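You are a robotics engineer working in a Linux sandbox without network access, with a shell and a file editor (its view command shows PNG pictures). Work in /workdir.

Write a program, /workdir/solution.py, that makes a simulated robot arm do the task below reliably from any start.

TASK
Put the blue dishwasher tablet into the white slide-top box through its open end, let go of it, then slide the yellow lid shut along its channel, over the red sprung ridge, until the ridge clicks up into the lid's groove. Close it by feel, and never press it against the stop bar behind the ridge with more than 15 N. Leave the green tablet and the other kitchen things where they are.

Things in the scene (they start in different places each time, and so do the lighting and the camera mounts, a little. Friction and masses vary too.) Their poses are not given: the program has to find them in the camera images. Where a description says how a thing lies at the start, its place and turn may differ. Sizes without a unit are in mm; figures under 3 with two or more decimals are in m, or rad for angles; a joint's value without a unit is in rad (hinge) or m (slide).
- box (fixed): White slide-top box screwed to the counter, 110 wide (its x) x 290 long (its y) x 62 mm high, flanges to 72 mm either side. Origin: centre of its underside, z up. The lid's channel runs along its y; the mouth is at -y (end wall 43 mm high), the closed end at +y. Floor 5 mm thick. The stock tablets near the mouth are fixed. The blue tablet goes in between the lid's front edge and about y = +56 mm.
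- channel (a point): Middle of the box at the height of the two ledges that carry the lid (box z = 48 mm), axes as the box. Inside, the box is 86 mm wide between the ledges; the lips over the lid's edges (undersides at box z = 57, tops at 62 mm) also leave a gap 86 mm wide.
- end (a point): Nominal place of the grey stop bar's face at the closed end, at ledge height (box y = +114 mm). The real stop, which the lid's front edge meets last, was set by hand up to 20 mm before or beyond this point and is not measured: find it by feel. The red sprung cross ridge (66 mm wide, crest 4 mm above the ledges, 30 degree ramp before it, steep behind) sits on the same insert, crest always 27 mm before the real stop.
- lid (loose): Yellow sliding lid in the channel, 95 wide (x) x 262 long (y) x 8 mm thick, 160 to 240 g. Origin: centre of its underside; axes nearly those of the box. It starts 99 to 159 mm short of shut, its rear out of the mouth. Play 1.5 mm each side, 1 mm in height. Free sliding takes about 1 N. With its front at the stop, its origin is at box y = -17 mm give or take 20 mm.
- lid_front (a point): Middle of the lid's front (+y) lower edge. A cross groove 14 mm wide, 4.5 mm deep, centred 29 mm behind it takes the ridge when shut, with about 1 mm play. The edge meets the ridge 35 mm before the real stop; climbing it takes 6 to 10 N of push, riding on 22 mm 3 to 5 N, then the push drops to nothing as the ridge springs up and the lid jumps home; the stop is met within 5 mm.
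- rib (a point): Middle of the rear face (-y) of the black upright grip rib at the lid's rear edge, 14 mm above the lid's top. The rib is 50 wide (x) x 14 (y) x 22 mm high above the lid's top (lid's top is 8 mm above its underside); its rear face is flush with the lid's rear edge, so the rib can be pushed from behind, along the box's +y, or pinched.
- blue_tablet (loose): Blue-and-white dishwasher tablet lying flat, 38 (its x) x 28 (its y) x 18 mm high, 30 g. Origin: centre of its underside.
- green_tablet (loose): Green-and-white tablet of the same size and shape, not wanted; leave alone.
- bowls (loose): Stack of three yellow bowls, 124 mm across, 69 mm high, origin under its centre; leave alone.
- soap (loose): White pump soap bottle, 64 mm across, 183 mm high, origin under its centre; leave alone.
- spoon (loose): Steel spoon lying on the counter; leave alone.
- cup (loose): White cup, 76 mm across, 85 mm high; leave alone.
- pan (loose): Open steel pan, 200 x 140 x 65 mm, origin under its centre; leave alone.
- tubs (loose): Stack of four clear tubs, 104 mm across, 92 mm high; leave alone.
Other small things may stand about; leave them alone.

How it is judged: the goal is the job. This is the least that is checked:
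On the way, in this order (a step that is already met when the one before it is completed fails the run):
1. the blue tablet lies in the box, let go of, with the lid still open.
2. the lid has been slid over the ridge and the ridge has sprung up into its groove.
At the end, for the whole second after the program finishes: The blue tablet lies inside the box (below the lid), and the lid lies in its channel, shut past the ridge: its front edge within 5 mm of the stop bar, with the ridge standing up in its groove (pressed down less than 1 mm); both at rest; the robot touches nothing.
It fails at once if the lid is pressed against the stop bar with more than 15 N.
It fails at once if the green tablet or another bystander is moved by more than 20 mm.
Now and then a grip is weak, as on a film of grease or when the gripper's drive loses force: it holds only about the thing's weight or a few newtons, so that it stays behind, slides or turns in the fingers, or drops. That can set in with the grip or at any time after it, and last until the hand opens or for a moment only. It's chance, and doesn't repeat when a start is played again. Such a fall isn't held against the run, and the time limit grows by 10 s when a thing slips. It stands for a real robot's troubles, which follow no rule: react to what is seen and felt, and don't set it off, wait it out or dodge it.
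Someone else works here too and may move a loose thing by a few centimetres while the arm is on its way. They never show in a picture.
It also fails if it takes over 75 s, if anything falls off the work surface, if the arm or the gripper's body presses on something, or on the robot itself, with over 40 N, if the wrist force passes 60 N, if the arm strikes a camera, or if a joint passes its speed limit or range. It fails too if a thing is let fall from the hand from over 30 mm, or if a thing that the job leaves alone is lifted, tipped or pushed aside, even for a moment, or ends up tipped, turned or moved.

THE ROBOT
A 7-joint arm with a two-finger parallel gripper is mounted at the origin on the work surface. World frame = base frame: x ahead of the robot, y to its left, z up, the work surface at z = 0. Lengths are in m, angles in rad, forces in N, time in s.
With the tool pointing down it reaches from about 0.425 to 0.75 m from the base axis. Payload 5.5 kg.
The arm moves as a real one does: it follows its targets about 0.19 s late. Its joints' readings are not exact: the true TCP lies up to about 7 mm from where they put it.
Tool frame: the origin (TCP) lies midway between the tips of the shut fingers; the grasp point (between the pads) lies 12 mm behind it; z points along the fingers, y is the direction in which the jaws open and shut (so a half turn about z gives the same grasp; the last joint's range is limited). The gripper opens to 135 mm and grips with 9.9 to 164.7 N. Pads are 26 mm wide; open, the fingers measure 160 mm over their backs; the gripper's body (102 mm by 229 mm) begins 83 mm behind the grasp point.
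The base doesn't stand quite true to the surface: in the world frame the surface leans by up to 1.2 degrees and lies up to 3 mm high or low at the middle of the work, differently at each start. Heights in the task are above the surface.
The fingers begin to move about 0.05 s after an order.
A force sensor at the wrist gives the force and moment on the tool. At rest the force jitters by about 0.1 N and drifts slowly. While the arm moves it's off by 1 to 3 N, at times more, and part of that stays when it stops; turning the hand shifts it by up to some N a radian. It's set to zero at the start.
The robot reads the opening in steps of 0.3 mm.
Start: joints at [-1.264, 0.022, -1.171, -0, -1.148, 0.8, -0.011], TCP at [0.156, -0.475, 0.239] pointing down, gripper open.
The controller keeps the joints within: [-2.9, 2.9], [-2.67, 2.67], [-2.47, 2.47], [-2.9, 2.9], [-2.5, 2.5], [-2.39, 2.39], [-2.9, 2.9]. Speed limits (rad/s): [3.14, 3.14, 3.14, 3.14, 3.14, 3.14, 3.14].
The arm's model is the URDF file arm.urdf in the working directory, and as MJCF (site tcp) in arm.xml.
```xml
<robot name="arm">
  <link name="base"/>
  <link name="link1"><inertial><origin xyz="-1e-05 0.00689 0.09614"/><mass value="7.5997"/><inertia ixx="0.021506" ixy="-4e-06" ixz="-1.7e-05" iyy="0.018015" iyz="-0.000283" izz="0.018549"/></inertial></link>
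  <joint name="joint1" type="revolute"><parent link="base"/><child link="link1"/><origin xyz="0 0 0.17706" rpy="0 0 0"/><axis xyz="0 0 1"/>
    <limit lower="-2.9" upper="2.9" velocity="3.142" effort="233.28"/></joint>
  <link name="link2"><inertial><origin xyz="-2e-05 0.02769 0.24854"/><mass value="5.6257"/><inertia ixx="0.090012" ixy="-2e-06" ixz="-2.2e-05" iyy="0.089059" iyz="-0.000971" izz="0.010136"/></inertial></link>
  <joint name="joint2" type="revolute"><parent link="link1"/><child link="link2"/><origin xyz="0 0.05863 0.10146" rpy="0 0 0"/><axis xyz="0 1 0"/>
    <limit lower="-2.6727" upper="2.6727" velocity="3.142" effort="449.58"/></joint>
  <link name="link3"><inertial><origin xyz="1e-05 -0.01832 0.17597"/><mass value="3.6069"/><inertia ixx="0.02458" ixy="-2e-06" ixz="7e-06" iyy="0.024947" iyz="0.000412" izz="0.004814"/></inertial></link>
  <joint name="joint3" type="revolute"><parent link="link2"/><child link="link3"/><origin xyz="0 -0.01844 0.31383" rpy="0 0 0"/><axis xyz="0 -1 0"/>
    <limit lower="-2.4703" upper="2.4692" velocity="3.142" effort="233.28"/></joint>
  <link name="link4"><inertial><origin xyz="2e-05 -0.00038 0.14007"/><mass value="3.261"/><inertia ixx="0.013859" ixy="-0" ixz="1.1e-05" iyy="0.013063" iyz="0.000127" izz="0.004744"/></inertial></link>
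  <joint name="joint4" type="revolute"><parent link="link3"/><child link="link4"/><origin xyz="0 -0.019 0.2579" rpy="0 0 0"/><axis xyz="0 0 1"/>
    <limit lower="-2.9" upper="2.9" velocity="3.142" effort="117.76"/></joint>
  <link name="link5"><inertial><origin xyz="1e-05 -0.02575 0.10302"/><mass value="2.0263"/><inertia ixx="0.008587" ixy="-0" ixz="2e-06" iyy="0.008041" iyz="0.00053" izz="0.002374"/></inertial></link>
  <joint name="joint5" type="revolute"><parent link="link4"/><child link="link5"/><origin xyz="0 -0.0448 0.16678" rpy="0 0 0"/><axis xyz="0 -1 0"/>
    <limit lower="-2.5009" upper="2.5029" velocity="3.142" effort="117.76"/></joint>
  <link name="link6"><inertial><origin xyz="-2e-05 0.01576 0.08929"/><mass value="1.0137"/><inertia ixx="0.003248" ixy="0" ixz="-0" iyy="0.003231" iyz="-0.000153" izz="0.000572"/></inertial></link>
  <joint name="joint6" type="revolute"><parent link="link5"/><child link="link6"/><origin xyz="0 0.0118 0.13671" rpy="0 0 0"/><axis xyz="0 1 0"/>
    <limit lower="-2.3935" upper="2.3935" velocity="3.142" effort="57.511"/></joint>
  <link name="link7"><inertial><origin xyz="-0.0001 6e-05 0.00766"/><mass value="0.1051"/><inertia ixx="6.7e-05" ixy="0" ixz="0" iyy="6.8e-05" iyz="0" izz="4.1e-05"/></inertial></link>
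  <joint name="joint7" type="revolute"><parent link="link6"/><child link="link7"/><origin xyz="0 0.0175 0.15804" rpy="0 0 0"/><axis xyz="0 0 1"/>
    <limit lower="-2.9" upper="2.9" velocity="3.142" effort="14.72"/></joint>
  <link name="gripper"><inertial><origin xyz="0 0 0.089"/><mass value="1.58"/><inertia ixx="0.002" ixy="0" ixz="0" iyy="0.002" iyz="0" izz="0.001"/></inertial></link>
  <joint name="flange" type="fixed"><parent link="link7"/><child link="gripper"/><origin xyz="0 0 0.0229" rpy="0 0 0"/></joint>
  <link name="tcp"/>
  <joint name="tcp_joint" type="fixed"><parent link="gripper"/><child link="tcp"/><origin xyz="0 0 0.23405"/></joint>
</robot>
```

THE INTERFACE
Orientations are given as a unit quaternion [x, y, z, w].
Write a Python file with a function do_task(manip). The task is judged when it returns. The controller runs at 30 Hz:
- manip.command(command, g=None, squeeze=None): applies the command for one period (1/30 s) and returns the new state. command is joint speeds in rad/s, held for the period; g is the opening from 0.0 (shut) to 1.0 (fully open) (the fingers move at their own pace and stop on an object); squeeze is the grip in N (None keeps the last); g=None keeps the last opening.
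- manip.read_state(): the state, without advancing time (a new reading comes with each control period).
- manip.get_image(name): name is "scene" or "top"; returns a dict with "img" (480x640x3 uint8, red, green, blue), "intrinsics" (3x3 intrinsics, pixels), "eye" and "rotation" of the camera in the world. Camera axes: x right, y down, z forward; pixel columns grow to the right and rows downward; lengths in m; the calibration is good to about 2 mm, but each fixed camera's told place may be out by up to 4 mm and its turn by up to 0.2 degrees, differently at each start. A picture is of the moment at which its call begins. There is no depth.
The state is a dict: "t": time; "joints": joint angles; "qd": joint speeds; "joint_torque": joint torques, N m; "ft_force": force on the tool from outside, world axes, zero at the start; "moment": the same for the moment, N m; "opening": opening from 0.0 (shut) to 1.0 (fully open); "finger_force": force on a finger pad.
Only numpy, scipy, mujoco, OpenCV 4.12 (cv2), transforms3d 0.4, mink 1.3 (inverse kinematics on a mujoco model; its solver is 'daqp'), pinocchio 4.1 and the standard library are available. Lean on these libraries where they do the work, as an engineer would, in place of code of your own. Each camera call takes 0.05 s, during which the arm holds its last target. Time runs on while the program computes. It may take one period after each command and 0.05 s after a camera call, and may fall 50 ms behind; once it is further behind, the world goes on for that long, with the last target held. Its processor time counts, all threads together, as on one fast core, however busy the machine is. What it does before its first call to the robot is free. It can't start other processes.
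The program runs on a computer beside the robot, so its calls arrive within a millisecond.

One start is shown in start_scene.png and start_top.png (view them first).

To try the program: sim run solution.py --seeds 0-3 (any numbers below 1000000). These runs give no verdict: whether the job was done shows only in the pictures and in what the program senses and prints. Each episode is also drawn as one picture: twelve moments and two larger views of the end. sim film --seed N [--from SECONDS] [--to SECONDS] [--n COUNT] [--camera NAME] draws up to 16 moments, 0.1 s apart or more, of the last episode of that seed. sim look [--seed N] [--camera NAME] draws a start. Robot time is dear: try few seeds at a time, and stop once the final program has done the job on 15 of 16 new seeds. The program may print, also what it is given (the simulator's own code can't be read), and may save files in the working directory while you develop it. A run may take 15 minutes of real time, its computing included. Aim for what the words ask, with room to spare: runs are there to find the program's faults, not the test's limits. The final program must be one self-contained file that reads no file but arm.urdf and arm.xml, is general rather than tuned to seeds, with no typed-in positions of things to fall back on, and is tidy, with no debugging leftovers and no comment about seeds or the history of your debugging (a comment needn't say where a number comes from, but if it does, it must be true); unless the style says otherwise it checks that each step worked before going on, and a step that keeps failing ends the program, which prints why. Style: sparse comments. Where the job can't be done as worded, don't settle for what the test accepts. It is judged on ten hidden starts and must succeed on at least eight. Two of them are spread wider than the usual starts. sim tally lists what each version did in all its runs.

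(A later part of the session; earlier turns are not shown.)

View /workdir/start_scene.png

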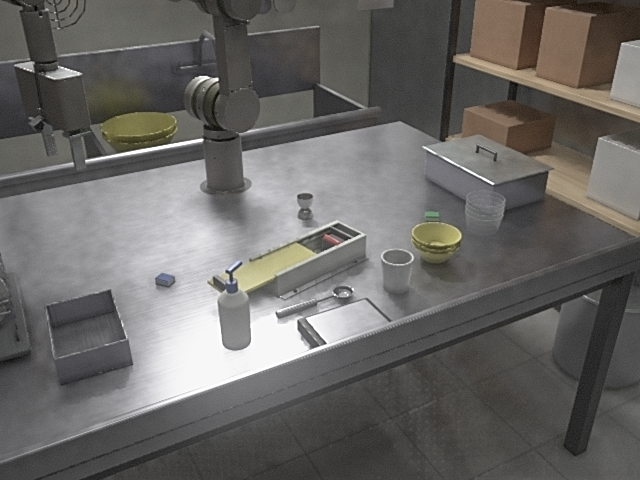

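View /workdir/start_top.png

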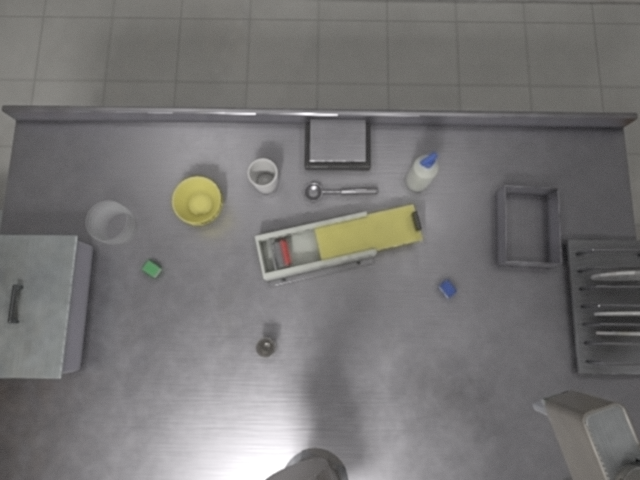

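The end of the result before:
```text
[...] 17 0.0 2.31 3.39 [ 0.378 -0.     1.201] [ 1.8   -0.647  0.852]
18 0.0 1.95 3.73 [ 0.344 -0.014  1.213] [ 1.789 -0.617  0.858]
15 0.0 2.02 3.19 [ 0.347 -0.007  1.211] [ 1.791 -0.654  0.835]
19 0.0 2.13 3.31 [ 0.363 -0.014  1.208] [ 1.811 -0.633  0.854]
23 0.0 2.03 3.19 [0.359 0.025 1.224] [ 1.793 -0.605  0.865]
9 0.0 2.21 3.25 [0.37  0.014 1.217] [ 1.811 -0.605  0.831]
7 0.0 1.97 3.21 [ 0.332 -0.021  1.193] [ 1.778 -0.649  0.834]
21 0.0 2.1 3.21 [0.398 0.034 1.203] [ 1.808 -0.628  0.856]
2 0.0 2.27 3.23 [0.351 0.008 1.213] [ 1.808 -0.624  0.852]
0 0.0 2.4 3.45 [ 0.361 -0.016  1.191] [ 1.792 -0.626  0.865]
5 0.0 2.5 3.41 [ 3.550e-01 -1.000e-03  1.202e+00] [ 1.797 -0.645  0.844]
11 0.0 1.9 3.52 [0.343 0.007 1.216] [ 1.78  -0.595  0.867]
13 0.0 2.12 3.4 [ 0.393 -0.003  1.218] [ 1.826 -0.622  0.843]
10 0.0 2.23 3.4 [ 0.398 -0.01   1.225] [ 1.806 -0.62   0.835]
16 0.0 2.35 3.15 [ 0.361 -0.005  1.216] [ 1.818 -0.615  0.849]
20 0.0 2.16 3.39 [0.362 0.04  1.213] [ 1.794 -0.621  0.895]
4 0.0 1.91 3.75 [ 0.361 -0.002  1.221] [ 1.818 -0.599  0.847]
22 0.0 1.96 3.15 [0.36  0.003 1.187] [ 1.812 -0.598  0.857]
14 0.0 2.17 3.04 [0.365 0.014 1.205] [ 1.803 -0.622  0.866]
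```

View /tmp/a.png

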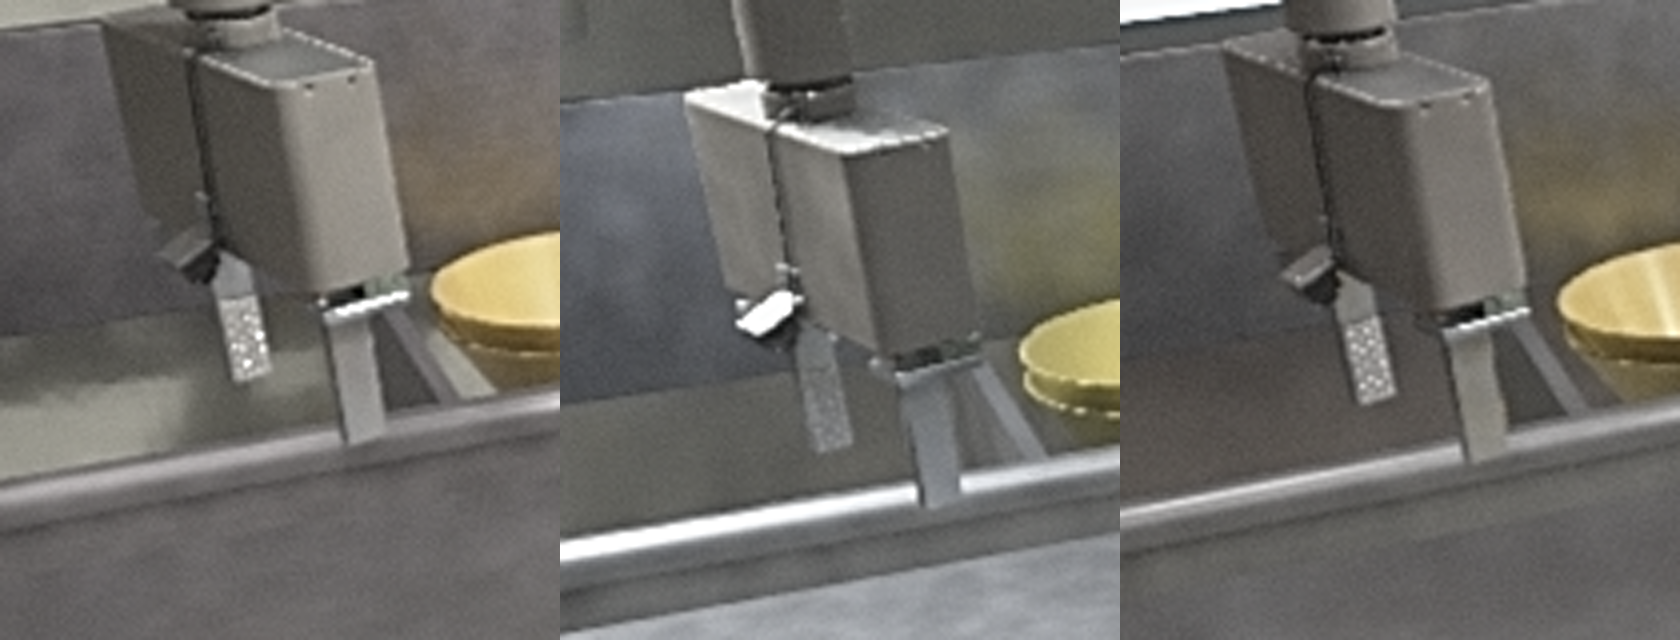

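```bash
cd /workdir; cat > /tmp/v.py <<'E'
import pickle,cv2,numpy as np
from scipy.spatial.transform import Rotation as Ro
def ortho(c,z,ctr,half,res):
    R=Ro.from_quat(c['rotation']).as_matrix();K=np.array(c['intrinsics'])
    u=np.arange(-half[1],half[1],res);v=np.arange(-half[0],half[0],res)
    Y,X=np.meshgrid(ctr[1]-u,ctr[0]-v)
    P=(np.stack([X,Y,X*0+z],-1)-c['eye'])@R@K.T
    return cv2.remap(c['img'],(P[...,0]/P[...,2]).astype('f4'),(P[...,1]/P[...,2]).astype('f4'),cv2.INTER_CUBIC)
def back(c,uv,z):
    R=Ro.from_quat(c['rotation']).as_matrix();d=R@np.linalg.solve(c['intrinsics'],[*uv,1]);return c['eye']+d*(z-c['eye'][2])/d[2]
rows=[];tabs=[]
for s in range(24):
    d=pickle.load(open(f'data/s{s}.pkl','rb'));c=d['top'][0]
    im=c['img'].astype(float)+8
    hsv=cv2.cvtColor(c['img'],cv2.COLOR_RGB2HSV)
    red=((hsv[...,0]<7)|(hsv[...,0]>170))&(hsv[...,1]>100)&(hsv[...,2]>50)
    n,l,st,ce=cv2.connectedComponentsWithStats(red.astype('u1'));k=1+np.argmax(st[1:,4])
    p=back(c,ce[k],.05)
    b=(im[...,2]-np.maximum(im[...,0],im[...,1]))/im.max(-1)
    n,l,st2,ce2=cv2.connectedComponentsWithStats((b>.15).astype('u1'))
    bl=[(back(c,ce2[j],.018)[:2].round(3).tolist(),int(st2[j,4]),round(np.percentile(b[l==j],75),2)) for j in range(1,n) if st2[j,4]>10]
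    print(s,p.round(3),st[k,4],bl)
    t=min(bl,key=lambda x:x[0][0])[0]
    tabs.append(np.vstack([ortho(d[n][0],.018,t,(.04,.04),.0005) for n in('top','scene')]))
    if s<8: rows.append(ortho(c,.056,p+[0,-.14,0],(.12,.24),.0005))
cv2.imwrite('/tmp/a.png',np.vstack([np.hstack(rows[i:i+2]) for i in range(0,8,2)])[...,::-1])
cv2.imwrite('/tmp/b.png',np.vstack([np.hstack(tabs[i:i+12]) for i in (0,12)])[...,::-1])
E
python /tmp/v.py
```

View /tmp/a.png

View /tmp/b.png

```text
0 [0.66  0.263 0.05 ] 119 [([0.767, -0.235], 191, np.float64(0.34)), ([0.541, -0.241], 184, np.float64(0.35))]
1 [0.486 0.231 0.05 ] 121 [([0.741, -0.273], 195, np.float64(0.33)), ([0.426, -0.491], 196, np.float64(0.35))]
2 [0.638 0.135 0.05 ] 80 [([0.778, -0.264], 126, np.float64(0.36)), ([0.447, 0.37], 162, np.float64(0.3))]
3 [0.581 0.155 0.05 ] 80 [([0.83, -0.313], 188, np.float64(0.34)), ([0.564, -0.328], 176, np.float64(0.32))]
4 [0.645 0.228 0.05 ] 96 [([0.8, -0.222], 129, np.float64(0.32)), ([0.519, 0.397], 189, np.float64(0.33))]
5 [0.489 0.212 0.05 ] 114 [([0.811, -0.242], 205, np.float64(0.36)), ([0.423, 0.426], 184, np.float64(0.3))]
6 [0.501 0.21  0.05 ] 81 [([0.812, -0.259], 193, np.float64(0.32)), ([0.484, -0.307], 174, np.float64(0.29))]
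7 [0.482 0.136 0.05 ] 122 [([0.823, -0.284], 136, np.float64(0.34)), ([0.5, 0.277], 198, np.float64(0.35))]
8 [0.514 0.23  0.05 ] 121 [([0.778, -0.29], 137, np.float64(0.31)), ([0.475, -0.339], 173, np.float64(0.32))]
9 [0.592 0.193 0.05 ] 97 [([0.823, -0.249], 181, np.float64(0.33)), ([0.383, -0.466], 172, np.float64(0.31))]
10 [0.628 0.192 0.05 ] 75 [([0.795, -0.308], 183, np.float64(0.35)), ([0.402, -0.432], 197, np.float64(0.34))]
11 [0.523 0.248 0.05 ] 93 [([0.825, -0.259], 129, np.float64(0.35)), ([0.432, -0.27], 192, np.float64(0.35))]
12 [0.514 0.103 0.05 ] 4 [([0.814, -0.249], 122, np.float64(0.31)), ([0.421, -0.367], 139, np.float64(0.31))]
13 [0.642 0.168 0.05 ] 53 [([0.8, -0.262], 168, np.float64(0.31))]
14 [0.584 0.248 0.05 ] 57 [([0.83, -0.254], 122, np.float64(0.26)), ([0.525, -0.445], 190, np.float64(0.35))]
15 [0.538 0.157 0.05 ] 23 [([0.775, -0.246], 93, np.float64(0.21)), ([0.432, 0.308], 171, np.float64(0.31))]
16 [0.59 0.03 0.05] 75 [([0.779, -0.297], 132, np.float64(0.35)), ([0.43, 0.398], 198, np.float64(0.39))]
17 [0.608 0.141 0.05 ] 95 [([0.758, -0.277], 206, np.float64(0.32)), ([0.457, -0.359], 196, np.float64(0.34))]
18 [0.603 0.22  0.05 ] 82 [([0.777, -0.284], 204, np.float64(0.37)), ([0.557, -0.269], 180, np.float64(0.36))]
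Traceback (most recent call last):
  File "/tmp/v.py", line 17, in <module>
    n,l,st,ce=cv2.connectedComponentsWithStats(red.astype('u1'));k=1+np.argmax(st[1:,4])
                                                                     ~~~~~~~~~^^^^^^^^^^
ValueError: attempt to get argmax of an empty sequence
```

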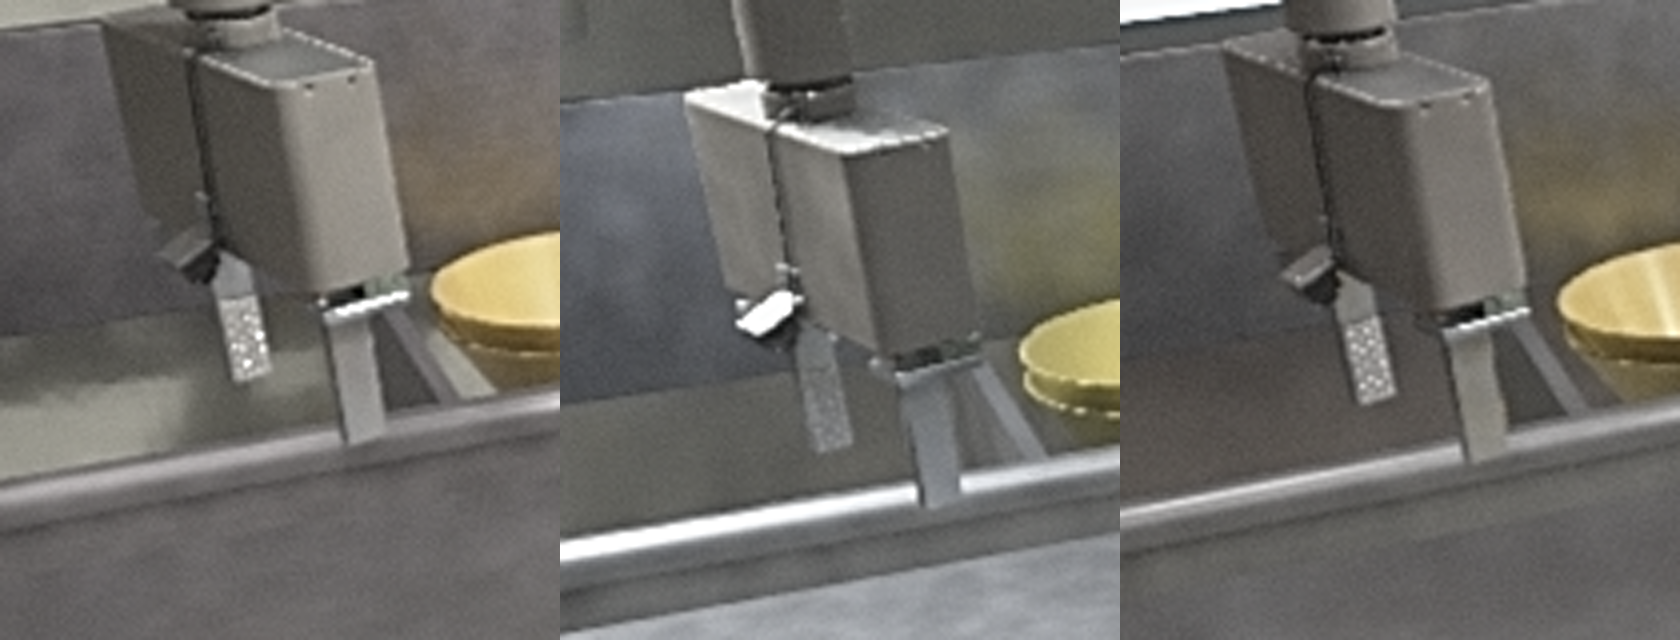

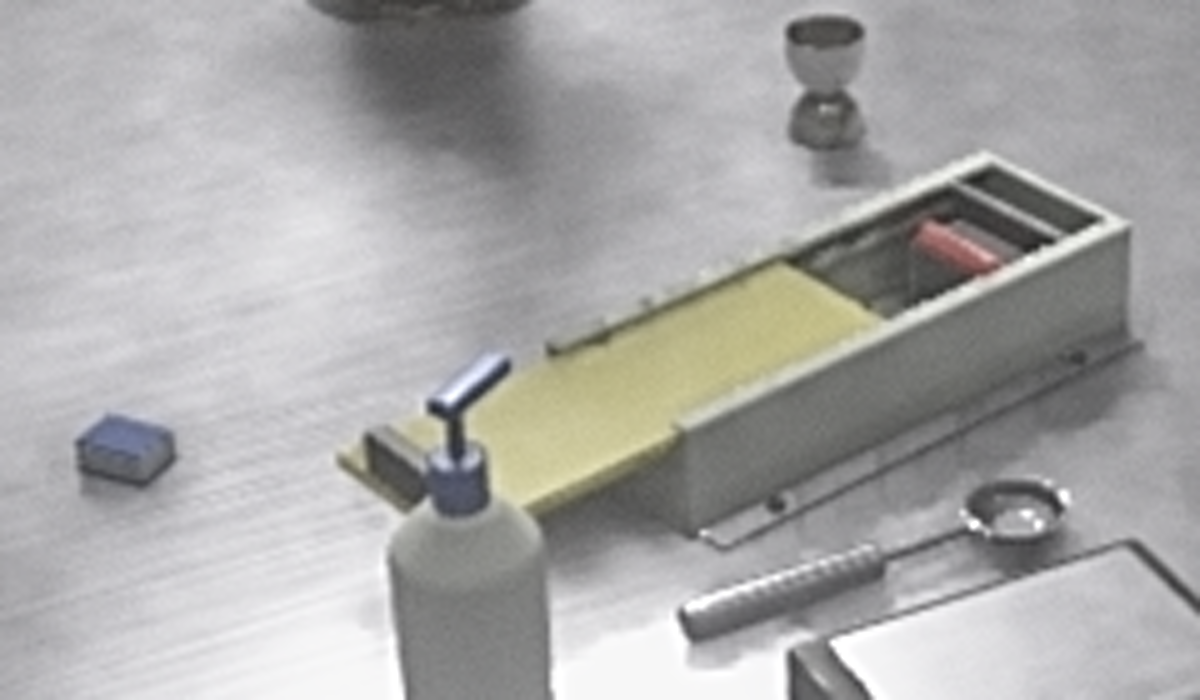

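```bash
cd /workdir; python - <<'E'
s=open('/tmp/v.py').read()
s=s.replace("im=c['img'].astype(float)+8","im=c['img'].astype(float);m=np.median(im[150:400].reshape(-1,3),0);im*=m.mean()/m")
s=s.replace("red=((hsv[...,0]<7)|(hsv[...,0]>170))&(hsv[...,1]>100)&(hsv[...,2]>50)","rr=im[...,0]-im[...,1]-np.abs(im[...,1]-im[...,2]);red=rr>18")
s=s.replace("/im.max(-1)","").replace("b>.15","b>15").replace("st[k,4],bl","st[k,4],rr.max().round(),bl").replace("round(np.percentile(b[l==j],75),2)","int(np.percentile(b[l==j],75))").replace("if s<8:","if s in(0,1,9,12,13,15,19,20):")
open('/tmp/v.py','w').write(s)
E
python /tmp/v.py
```

View /tmp/a.png

View /tmp/b.png

```text
0 [0.66  0.264 0.05 ] 191 55.0 [([0.768, -0.234], 203, 35), ([0.54, -0.24], 196, 37)]
1 [0.483 0.231 0.05 ] 241 91.0 [([0.74, -0.274], 249, 53), ([0.426, -0.49], 234, 48)]
2 [0.638 0.136 0.05 ] 172 48.0 [([0.778, -0.263], 147, 37), ([0.448, 0.372], 194, 38)]
3 [0.582 0.158 0.05 ] 188 66.0 [([0.831, -0.314], 211, 42), ([0.564, -0.327], 199, 43)]
4 [0.645 0.228 0.05 ] 200 73.0 [([0.799, -0.223], 150, 42), ([0.517, 0.396], 221, 52)]
5 [0.49  0.213 0.05 ] 185 52.0 [([0.811, -0.241], 186, 35), ([0.423, 0.428], 195, 36)]
6 [0.501 0.21  0.05 ] 211 67.0 [([0.811, -0.26], 217, 39), ([0.483, -0.307], 194, 39)]
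7 [0.483 0.137 0.05 ] 243 80.0 [([0.823, -0.284], 192, 51), ([0.501, 0.278], 235, 58)]
8 [0.515 0.23  0.05 ] 186 55.0 [([0.779, -0.291], 153, 39), ([0.474, -0.34], 191, 39)]
9 [0.591 0.195 0.05 ] 192 54.0 [([0.823, -0.248], 198, 34), ([0.383, -0.465], 188, 35)]
10 [0.628 0.192 0.05 ] 199 58.0 [([0.793, -0.307], 199, 42), ([0.403, -0.431], 194, 37)]
11 [0.523 0.248 0.05 ] 182 55.0 [([0.827, -0.261], 167, 43), ([0.43, -0.271], 254, 63)]
12 [0.494 0.1   0.05 ] 198 55.0 [([0.815, -0.251], 173, 44), ([0.421, -0.368], 208, 46)]
13 [0.641 0.169 0.05 ] 183 53.0 [([0.8, -0.262], 196, 34), ([0.521, 0.363], 125, 26)]
14 [0.593 0.249 0.05 ] 216 65.0 [([0.833, -0.257], 173, 30), ([0.526, -0.446], 216, 46)]
15 [0.538 0.157 0.05 ] 191 55.0 [([0.775, -0.248], 167, 32), ([0.433, 0.308], 210, 43)]
16 [0.588 0.028 0.05 ] 182 55.0 [([0.779, -0.298], 165, 40), ([0.43, 0.397], 209, 44)]
17 [0.607 0.142 0.05 ] 174 53.0 [([0.759, -0.277], 199, 35), ([0.457, -0.358], 188, 37)]
18 [0.603 0.22  0.05 ] 225 80.0 [([0.777, -0.285], 241, 51), ([0.556, -0.268], 217, 52)]
19 [0.617 0.089 0.05 ] 160 42.0 [([0.745, -0.262], 195, 36), ([0.454, 0.337], 196, 38)]
20 [0.466 0.171 0.05 ] 181 50.0 [([0.836, -0.239], 184, 39), ([0.609, 0.357], 211, 44)]
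21 [0.619 0.094 0.05 ] 172 51.0 [([0.781, -0.225], 149, 36), ([0.447, 0.342], 207, 38)]
22 [0.534 0.161 0.05 ] 242 72.0 [([0.825, -0.258], 228, 48), ([0.443, -0.478], 224, 46)]
23 [0.635 0.143 0.05 ] 177 60.0 [([0.795, -0.309], 160, 32), ([0.426, -0.484], 227, 50)]
```

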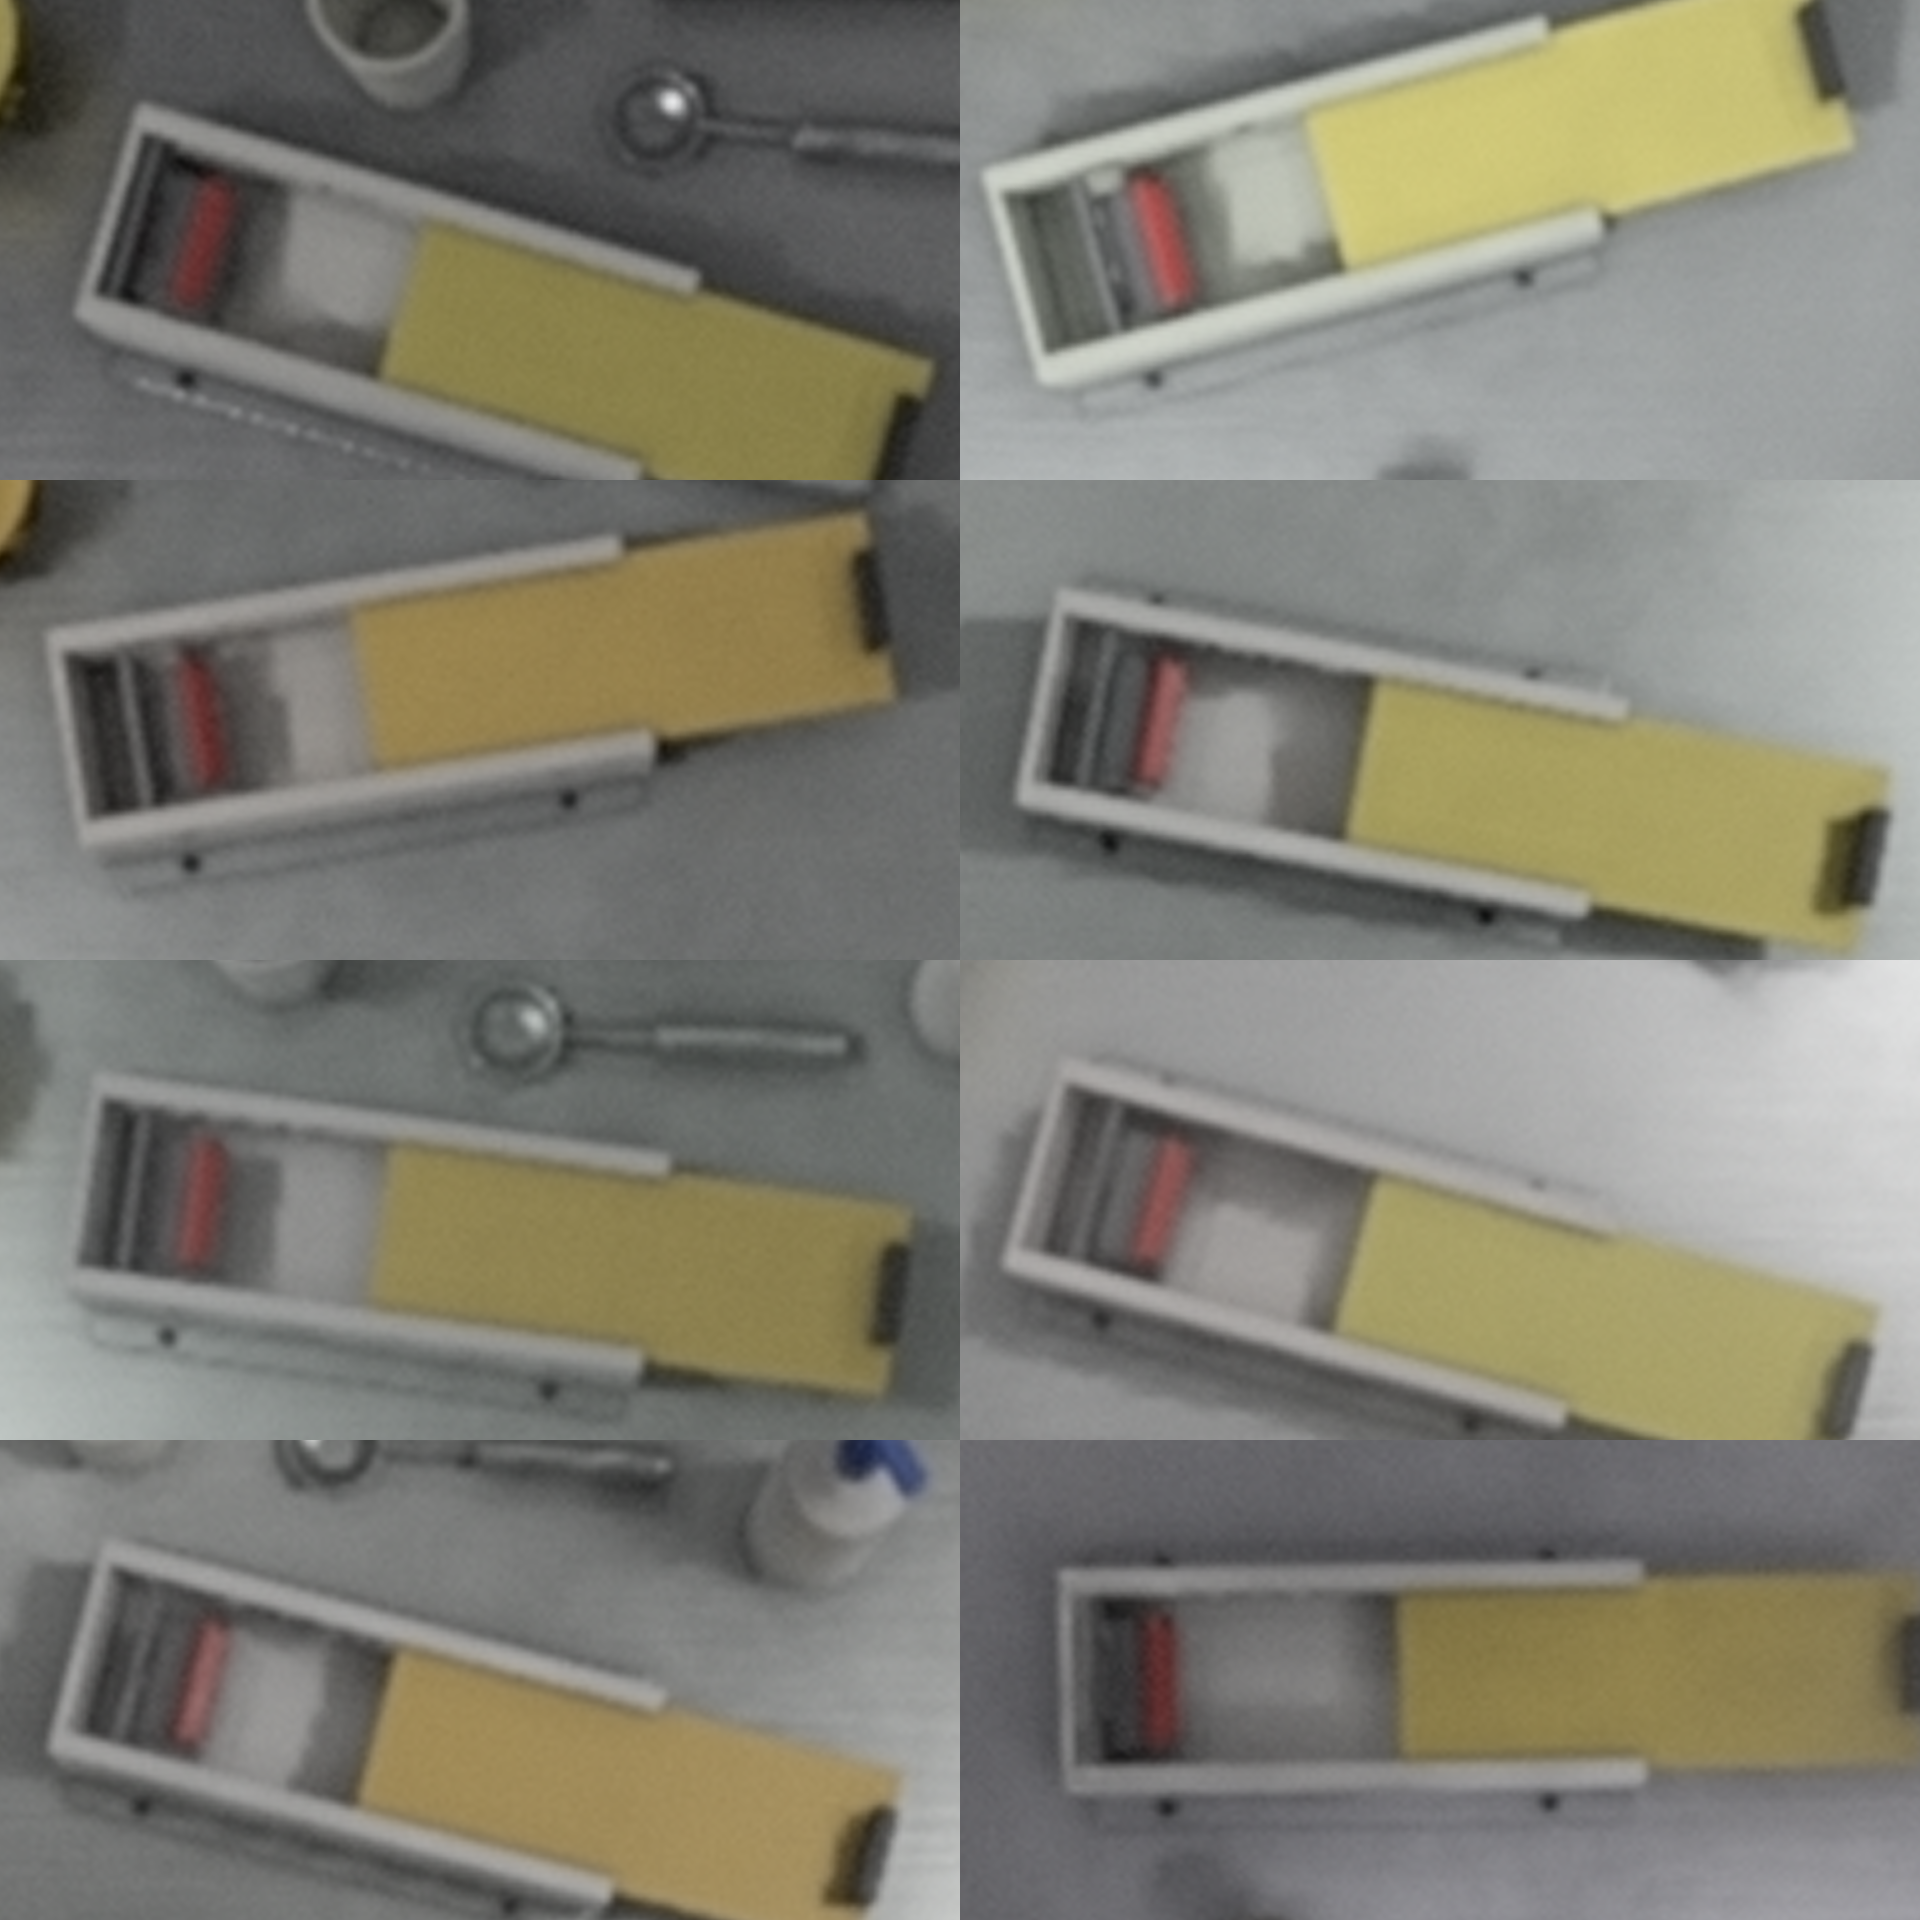

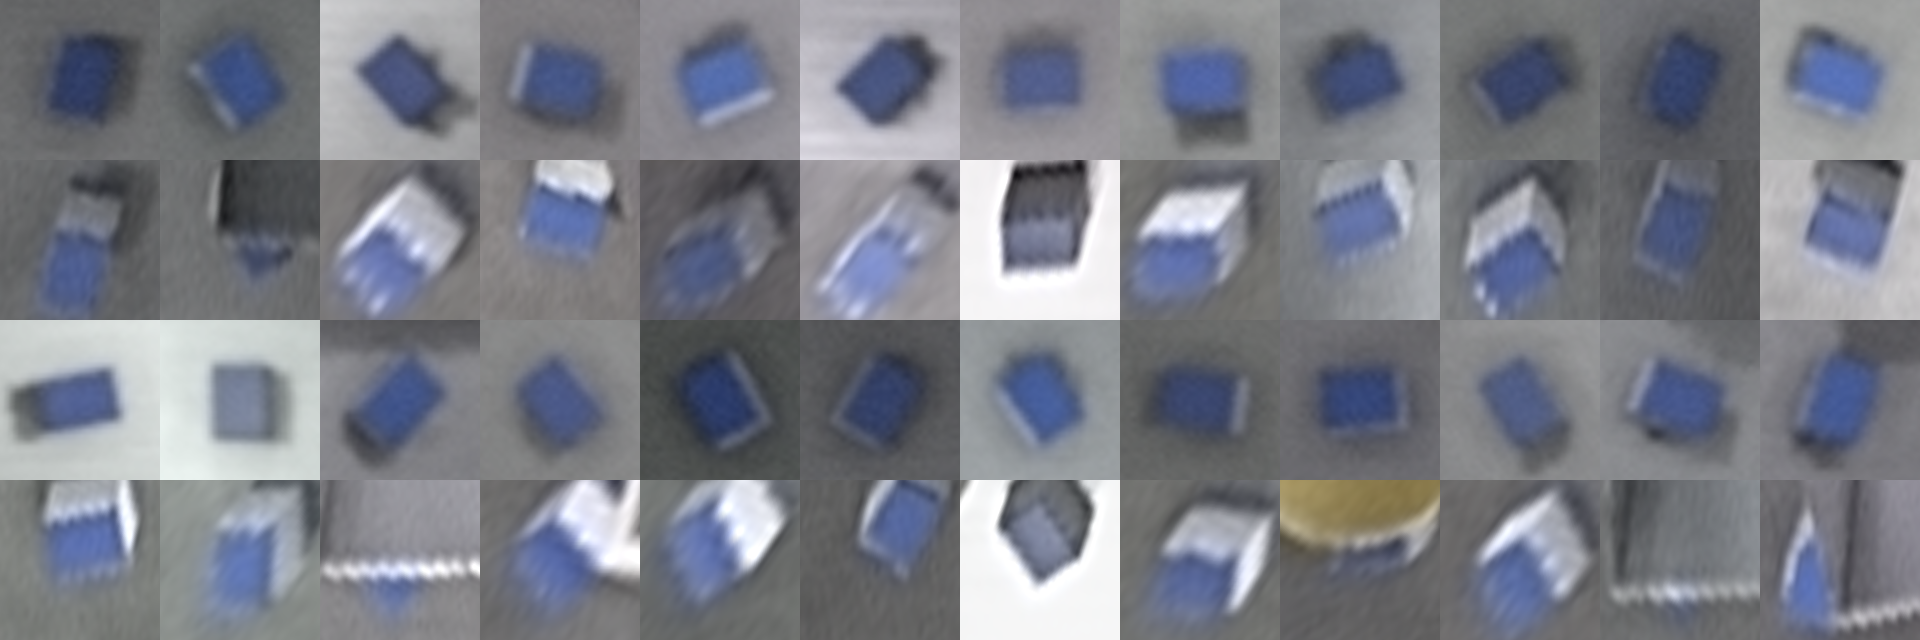

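```bash
cd /workdir; cat > perc.py <<'E'
from dataclasses import dataclass

import cv2
import numpy as np
from scipy.ndimage import map_coordinates
from scipy.optimize import least_squares
from scipy.spatial.transform import Rotation
from scipy.special import ndtr

UP = np.array([0.0, 0.0, 1.0])
TABLET = np.array([0.038, 0.028, 0.018])
LID_LENGTH, LID_WIDTH, LID_TOP = 0.262, 0.095, 0.056
RIDGE_HEIGHT = 0.050


class Failure(Exception):
    pass


def heading(yaw):
    return np.array([np.cos(yaw), np.sin(yaw), 0.0])


def at_height(point, z):
    return np.array([point[0], point[1], z])


class View:
    """A white-balanced picture, its colour maps and its camera geometry."""

    def __init__(self, shots):
        self.K = np.asarray(shots[0]["intrinsics"], float)
        self.eye = np.asarray(shots[0]["eye"], float)
        self.R = Rotation.from_quat(shots[0]["rotation"]).as_matrix()
        img = sum(s["img"].astype(np.float32) for s in shots) / len(shots)
        neutral = np.median(img[120:400:6, ::6].reshape(-1, 3), axis=0)
        r, g, b = cv2.split(img * (neutral.mean() / neutral))
        self.grey = (r + g + b) / 3
        self.blue = b - np.maximum(r, g)
        self.yellow = np.minimum(r, g) - b
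        self.red = r - g - np.abs(g - b)

    def rays(self, uv):
        uv = np.asarray(uv, float)
        return np.concatenate([uv, np.ones_like(uv[..., :1])], -1) @ np.linalg.inv(self.K).T @ self.R.T

    def on_plane(self, uv, z):
        d = self.rays(uv)
        return self.eye + d * (z - self.eye[2]) / d[..., 2:]

    def project(self, points):
        p = (points - self.eye) @ self.R @ self.K.T
        return p[..., :2] / p[..., 2:]

    def sample(self, channel, points):
        uv = self.project(points)
        return map_coordinates(channel, [uv[..., 1], uv[..., 0]], order=1, mode="nearest")


def blobs(channel, level, min_area):
    """Pixel lists of the patches above level, each trimmed to half its own peak."""
    smooth = cv2.GaussianBlur(channel, (0, 0), 0.8)
    count, labels, stats, _ = cv2.connectedComponentsWithStats((smooth > level).astype(np.uint8))
    found = []
    for i in range(1, count):
        x, y, w, h, area = stats[i]
        if area >= min_area:
            v, u = np.nonzero(labels[y:y + h, x:x + w] == i)
            values = smooth[v + y, u + x]
            found.append(np.c_[u + x, v + y][values > 0.5 * np.percentile(values, 85)])
    return found


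def edge(view, channel, start, direction, reach):
    """Distance from start, along direction, at which the colour falls to half."""
    s = np.arange(0.0, reach, 0.0005)
    profile = view.sample(channel, start[..., None, :] + s[:, None] * direction)
    inner = np.median(profile[..., :12], axis=-1, keepdims=True)
    return s[np.argmax(profile < 0.5 * inner, axis=-1)]


@dataclass
class Box:
    """Channel frame on the surface, with its origin under the middle of the red ridge."""
    origin: np.ndarray
    along: np.ndarray
    lid_front: float = 0.0

    @property
    def across(self):
        return np.cross(self.along, UP)

    def point(self, x, y, z):
        return self.origin + np.multiply.outer(x, self.across) + np.multiply.outer(y, self.along) + np.multiply.outer(z, UP)

    def local(self, point):
        return np.array([self.across, self.along, UP]) @ (point - self.origin)


def find_box(top):
    ridges = [top.on_plane(b.mean(0), RIDGE_HEIGHT) for b in blobs(top.red, 15, 40)]
    for pixels in blobs(top.yellow, 18, 1500):
        points = top.on_plane(pixels, LID_TOP)
        centre, size, angle = cv2.minAreaRect(points[:, :2].astype(np.float32) * 1000)
        if abs(max(size) / 1000 - LID_LENGTH) > 0.03 or abs(min(size) / 1000 - LID_WIDTH) > 0.02:
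            continue
        centre = at_height(np.array(centre) / 1000, LID_TOP)
        axis = heading(np.radians(angle + 90 * (size[1] > size[0])))
        for ridge in ridges:
            box = Box(at_height(ridge, 0.0), axis * np.sign((ridge - centre) @ axis))
            x, y, _ = box.local(centre)
            if abs(x) > 0.02 or not 0.12 < -y < 0.32:
                continue
            ys = y + np.linspace(-0.10, 0.115, 30)
            spine = box.point(x, ys, LID_TOP + 0.002)
            right, left = (edge(top, top.yellow, spine, s * box.across, 0.07) for s in (1, -1))
            line = least_squares(lambda p: p[0] + p[1] * ys - x - (right - left) / 2, [0.0, 0.0],
                                 loss="soft_l1", f_scale=0.001).x
            along = box.along + line[1] * box.across
            box = Box(box.point(line[0] / 2, 0.0, 0.0), along / np.linalg.norm(along))
            box.lid_front = find_lid_front(top, box)
            return box
    raise Failure("cannot see the box's lid and ridge")


def find_lid_front(top, box):
    """Place of the lid's front edge along the channel."""
    ys = np.arange(0.06, -0.22, -0.0005)
    lanes = [top.sample(top.yellow, box.point(x, ys, LID_TOP)) for x in np.linspace(-0.033, 0.033, 12)]
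    profile = np.percentile(lanes, 70, axis=0)
    if profile.max() < 18:
        raise Failure("cannot see the lid")
    first = np.argmax(profile > 0.4 * profile.max())
    return ys[np.argmax(profile > 0.5 * np.median(profile[first + 10:first + 30]))]


def height_by_stereo(top, scene, pixels, heights):
    """Height at which a blue patch of the top picture is best matched in the scene picture."""
    match = [scene.sample(scene.blue, top.on_plane(pixels, z)).mean() for z in heights]
    best = int(np.argmax(match))
    return heights[best], match[best]


def fit_tablet(top, pixels, z):
    """Centre, yaw and relative misfit of the tablet's blue face, taken to lie at height z."""
    guess = top.on_plane(pixels.mean(0), z)
    u, v = np.round(pixels.mean(0)).astype(int)
    patch = np.mgrid[u - 13:u + 14, v - 13:v + 14].reshape(2, -1).T
    values = np.maximum(map_coordinates(top.blue, patch.T[::-1], order=0, mode="nearest"), -3)
    xy = (top.on_plane(patch, z) - guess)[:, :2] * 1000

    def misfit(p):
        c, s = np.cos(p[2]), np.sin(p[2])
        local = np.abs((xy - p[:2]) @ np.array([[c, -s], [s, c]]))
        return p[3] * ndtr((TABLET[:2] * 500 - local) / 2.5).prod(1) + p[4] - values

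    spread = np.linalg.eigh(np.cov(top.on_plane(pixels, z)[:, :2].T))[1][:, 1]
    yaw = np.arctan2(spread[1], spread[0])
    fit = min((least_squares(misfit, [0, 0, yaw + turn, values.max(), 0], method="lm") for turn in (0, np.pi / 2)),
              key=lambda f: f.cost)
    return guess + at_height(fit.x[:2] / 1000, 0.0), fit.x[2], np.sqrt(np.mean(fit.fun ** 2)) / abs(fit.x[3]), fit.x[3]
E
cat > /tmp/t.py <<'E'
import sys;sys.path.insert(0,'/workdir')
from perc import *
import pickle,time
for s in range(24):
    d=pickle.load(open(f'data/s{s}.pkl','rb'))
    t0=time.time()
    top=View(d['top']);sc=View(d['scene'])
    b=find_box(top);t1=time.time()
    ys=np.arange(0.0,.11,.0005)
    pr=np.mean([top.sample(top.grey,b.point(x,ys,.062)) for x in np.linspace(-.03,.03,9)],0)
    g=np.gradient(pr); k=np.argmax(g[50:])+50
    rear=edge(top,top.yellow,b.point(np.array([-.036,.036]),b.lid_front-.2,.056),-b.along,.1)+.2
    print(s,b.origin.round(3),'yaw %.1f front %.1f  endwall %.1f front_in_box %.1f'%(np.degrees(np.arctan2(-b.along[0],b.along[1])),b.lid_front*1e3,ys[k]*1e3,140+(b.lid_front-ys[k])*1e3),rear.round(4),'t %.3f'%(t1-t0))
    for px in blobs(top.blue,8,40):
        z,m=height_by_stereo(top,sc,px,np.arange(0,.2,.002))
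        c,y,e,a=fit_tablet(top,px,.018)
        print('     ',len(px),'z %.3f m %.1f'%(z,m),c.round(3),'yaw %.0f err %.3f amp %.0f'%(np.degrees(y)%180,e,a))
print(time.time()-t1)
E
python /tmp/t.py
```

```text
0 [0.661 0.264 0.   ] yaw -17.4 front -105.0  endwall 40.5 front_in_box -5.5 [0.2635 0.2615] t 0.031
      183 z 0.186 m 23.1 [ 0.767 -0.235  0.018] yaw 56 err 0.179 amp 31
      163 z 0.028 m 37.7 [ 0.541 -0.24   0.018] yaw 166 err 0.078 amp 32
1 [0.485 0.232 0.   ] yaw 15.0 front -85.0  endwall 69.0 front_in_box -14.0 [0.262 0.261] t 0.015
      179 z 0.170 m 23.0 [ 0.741 -0.274  0.018] yaw 70 err 0.188 amp 50
      160 z 0.020 m 11.2 [ 0.426 -0.491  0.018] yaw 35 err 0.080 amp 44
2 [0.64  0.136 0.   ] yaw -15.0 front -113.5  endwall 36.0 front_in_box -9.5 [0.262 0.259] t 0.013
      125 z 0.182 m 34.2 [ 0.778 -0.263  0.018] yaw 144 err 0.157 amp 31
      168 z 0.026 m 48.0 [0.448 0.372 0.018] yaw 42 err 0.078 amp 32
3 [0.582 0.157 0.   ] yaw 2.3 front -90.5  endwall 63.5 front_in_box -14.0 [0.263  0.2605] t 0.016
      166 z 0.176 m 31.3 [ 0.831 -0.315  0.018] yaw 64 err 0.182 amp 40
      151 z 0.012 m 49.6 [ 0.564 -0.327  0.018] yaw 76 err 0.080 amp 39
4 [0.647 0.228 0.   ] yaw -15.2 front -118.0  endwall 35.5 front_in_box -13.5 [0.263 0.259] t 0.014
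      121 z 0.148 m 14.9 [ 0.799 -0.223  0.018] yaw 156 err 0.176 amp 37
      159 z 0.026 m 31.4 [0.517 0.396 0.018] yaw 112 err 0.080 amp 49
5 [0.49  0.213 0.   ] yaw -7.8 front -96.5  endwall 59.0 front_in_box -15.5 [0.262  0.2615] t 0.013
      167 z 0.172 m 31.9 [ 0.813 -0.24   0.018] yaw 6 err 0.179 amp 32
      172 z 0.026 m 42.9 [0.423 0.428 0.018] yaw 135 err 0.075 amp 31
6 [0.502 0.21  0.   ] yaw -4.5 front -77.0  endwall 73.0 front_in_box -10.0 [0.2635 0.2615] t 0.013
      183 z 0.176 m 15.2 [ 0.813 -0.26   0.018] yaw 82 err 0.199 amp 37
      164 z 0.018 m 21.9 [ 0.483 -0.307  0.018] yaw 95 err 0.079 amp 35
7 [0.483 0.137 0.   ] yaw -9.7 front -110.5  endwall 35.0 front_in_box -5.5 [0.2615 0.261 ] t 0.012
      133 z 0.178 m 51.6 [ 0.824 -0.284  0.018] yaw 150 err 0.161 amp 46
      167 z 0.024 m 46.0 [0.501 0.278 0.018] yaw 93 err 0.081 amp 56
8 [0.516 0.23  0.   ] yaw 9.3 front -89.5  endwall 64.5 front_in_box -14.0 [0.2635 0.261 ] t 0.012
      126 z 0.172 m 34.8 [ 0.779 -0.291  0.018] yaw 135 err 0.168 amp 34
      156 z 0.014 m 41.1 [ 0.474 -0.34   0.018] yaw 112 err 0.077 amp 34
9 [0.593 0.195 0.   ] yaw 8.8 front -83.0  endwall 61.5 front_in_box -4.5 [0.2615 0.2585] t 0.012
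      183 z 0.180 m 26.7 [ 0.825 -0.249  0.018] yaw 85 err 0.206 amp 32
      165 z 0.026 m 42.3 [ 0.382 -0.465  0.018] yaw 124 err 0.081 amp 32
10 [0.63  0.192 0.   ] yaw -12.9 front -91.5  endwall 68.5 front_in_box -20.0 [0.2625 0.2595] t 0.013
      157 z 0.176 m 21.5 [ 0.794 -0.307  0.018] yaw 163 err 0.147 amp 39
      169 z 0.016 m 27.7 [ 0.403 -0.431  0.018] yaw 158 err 0.078 amp 31
      49 z 0.028 m 8.2 [0.286 0.612 0.018] yaw 1 err 0.374 amp 4
11 [0.523 0.248 0.   ] yaw -16.1 front -95.0  endwall 48.5 front_in_box -3.5 [0.262  0.2615] t 0.013
      133 z 0.144 m 26.9 [ 0.826 -0.26   0.018] yaw 157 err 0.150 amp 39
      166 z 0.016 m 42.6 [ 0.431 -0.271  0.018] yaw 70 err 0.079 amp 61
12 [0.495 0.1   0.   ] yaw -11.6 front -101.5  endwall 55.5 front_in_box -17.0 [0.2615 0.2605] t 0.012
      126 z 0.146 m 48.5 [ 0.815 -0.25   0.018] yaw 149 err 0.162 amp 39
      152 z 0.012 m 55.2 [ 0.421 -0.368  0.018] yaw 102 err 0.082 amp 40
13 [0.642 0.17  0.   ] yaw -9.0 front -91.5  endwall 53.5 front_in_box -5.0 [0.262  0.2585] t 0.014
      172 z 0.144 m 21.7 [ 0.801 -0.263  0.018] yaw 64 err 0.181 amp 32
      150 z 0.018 m 48.3 [0.521 0.363 0.018] yaw 0 err 0.082 amp 21
14 [0.594 0.249 0.   ] yaw 11.8 front -85.5  endwall 55.0 front_in_box -0.5 [0.2615 0.261 ] t 0.014
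      160 z 0.180 m 47.7 [ 0.833 -0.258  0.018] yaw 58 err 0.179 amp 26
      159 z 0.026 m 25.4 [ 0.526 -0.446  0.018] yaw 138 err 0.080 amp 42
15 [0.539 0.157 0.   ] yaw -16.4 front -100.0  endwall 59.5 front_in_box -19.5 [0.2595 0.2585] t 0.013
      164 z 0.140 m 49.1 [ 0.775 -0.248  0.018] yaw 16 err 0.165 amp 27
      166 z 0.018 m 48.4 [0.433 0.308 0.018] yaw 38 err 0.079 amp 39
16 [0.589 0.028 0.   ] yaw -5.8 front -114.0  endwall 48.0 front_in_box -22.0 [0.263 0.261] t 0.014
      128 z 0.186 m 18.8 [ 0.779 -0.298  0.018] yaw 151 err 0.165 amp 36
      163 z 0.018 m 42.7 [0.43  0.397 0.018] yaw 29 err 0.084 amp 41
17 [0.608 0.142 0.   ] yaw -5.2 front -103.5  endwall 51.5 front_in_box -15.0 [0.262  0.2605] t 0.012
      187 z 0.172 m 24.3 [ 0.761 -0.276  0.018] yaw 82 err 0.216 amp 30
      167 z 0.006 m 41.3 [ 0.457 -0.358  0.018] yaw 149 err 0.077 amp 32
18 [0.604 0.219 0.   ] yaw -15.0 front -105.5  endwall 45.0 front_in_box -10.5 [0.263  0.2595] t 0.013
      176 z 0.178 m 17.7 [ 0.778 -0.286  0.018] yaw 63 err 0.190 amp 49
      152 z 0.014 m 20.4 [ 0.556 -0.269  0.018] yaw 34 err 0.078 amp 49
19 [0.618 0.089 0.   ] yaw -15.7 front -90.5  endwall 56.5 front_in_box -7.0 [0.26   0.2585] t 0.013
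      157 z 0.180 m 31.4 [ 0.745 -0.263  0.018] yaw 49 err 0.168 amp 32
      156 z 0.024 m 41.3 [0.454 0.337 0.018] yaw 81 err 0.080 amp 34
20 [0.466 0.172 0.   ] yaw 0.8 front -119.5  endwall 42.0 front_in_box -21.5 [0.2605 0.2605] t 0.012
      141 z 0.184 m 35.7 [ 0.836 -0.239  0.018] yaw 174 err 0.151 amp 37
      158 z 0.022 m 8.9 [0.609 0.357 0.018] yaw 94 err 0.083 amp 39
21 [0.62  0.094 0.   ] yaw -14.7 front -77.5  endwall 66.0 front_in_box -3.5 [0.264  0.2615] t 0.013
      135 z 0.146 m 41.7 [ 0.781 -0.225  0.018] yaw 155 err 0.163 amp 30
      178 z 0.022 m 42.3 [0.447 0.342 0.018] yaw 30 err 0.076 amp 33
22 [0.534 0.161 0.   ] yaw 4.7 front -85.0  endwall 58.5 front_in_box -3.5 [0.262 0.261] t 0.012
      170 z 0.146 m 20.5 [ 0.827 -0.258  0.018] yaw 10 err 0.173 amp 46
      169 z 0.028 m 8.8 [ 0.443 -0.478  0.018] yaw 69 err 0.080 amp 42
23 [0.636 0.143 0.   ] yaw -14.2 front -91.5  endwall 53.0 front_in_box -4.5 [0.2625 0.2615] t 0.013
      154 z 0.184 m 42.8 [ 0.797 -0.307  0.018] yaw 91 err 0.220 amp 31
      168 z 0.028 m 29.4 [ 0.426 -0.484  0.018] yaw 161 err 0.083 amp 47
0.09223580360412598
```

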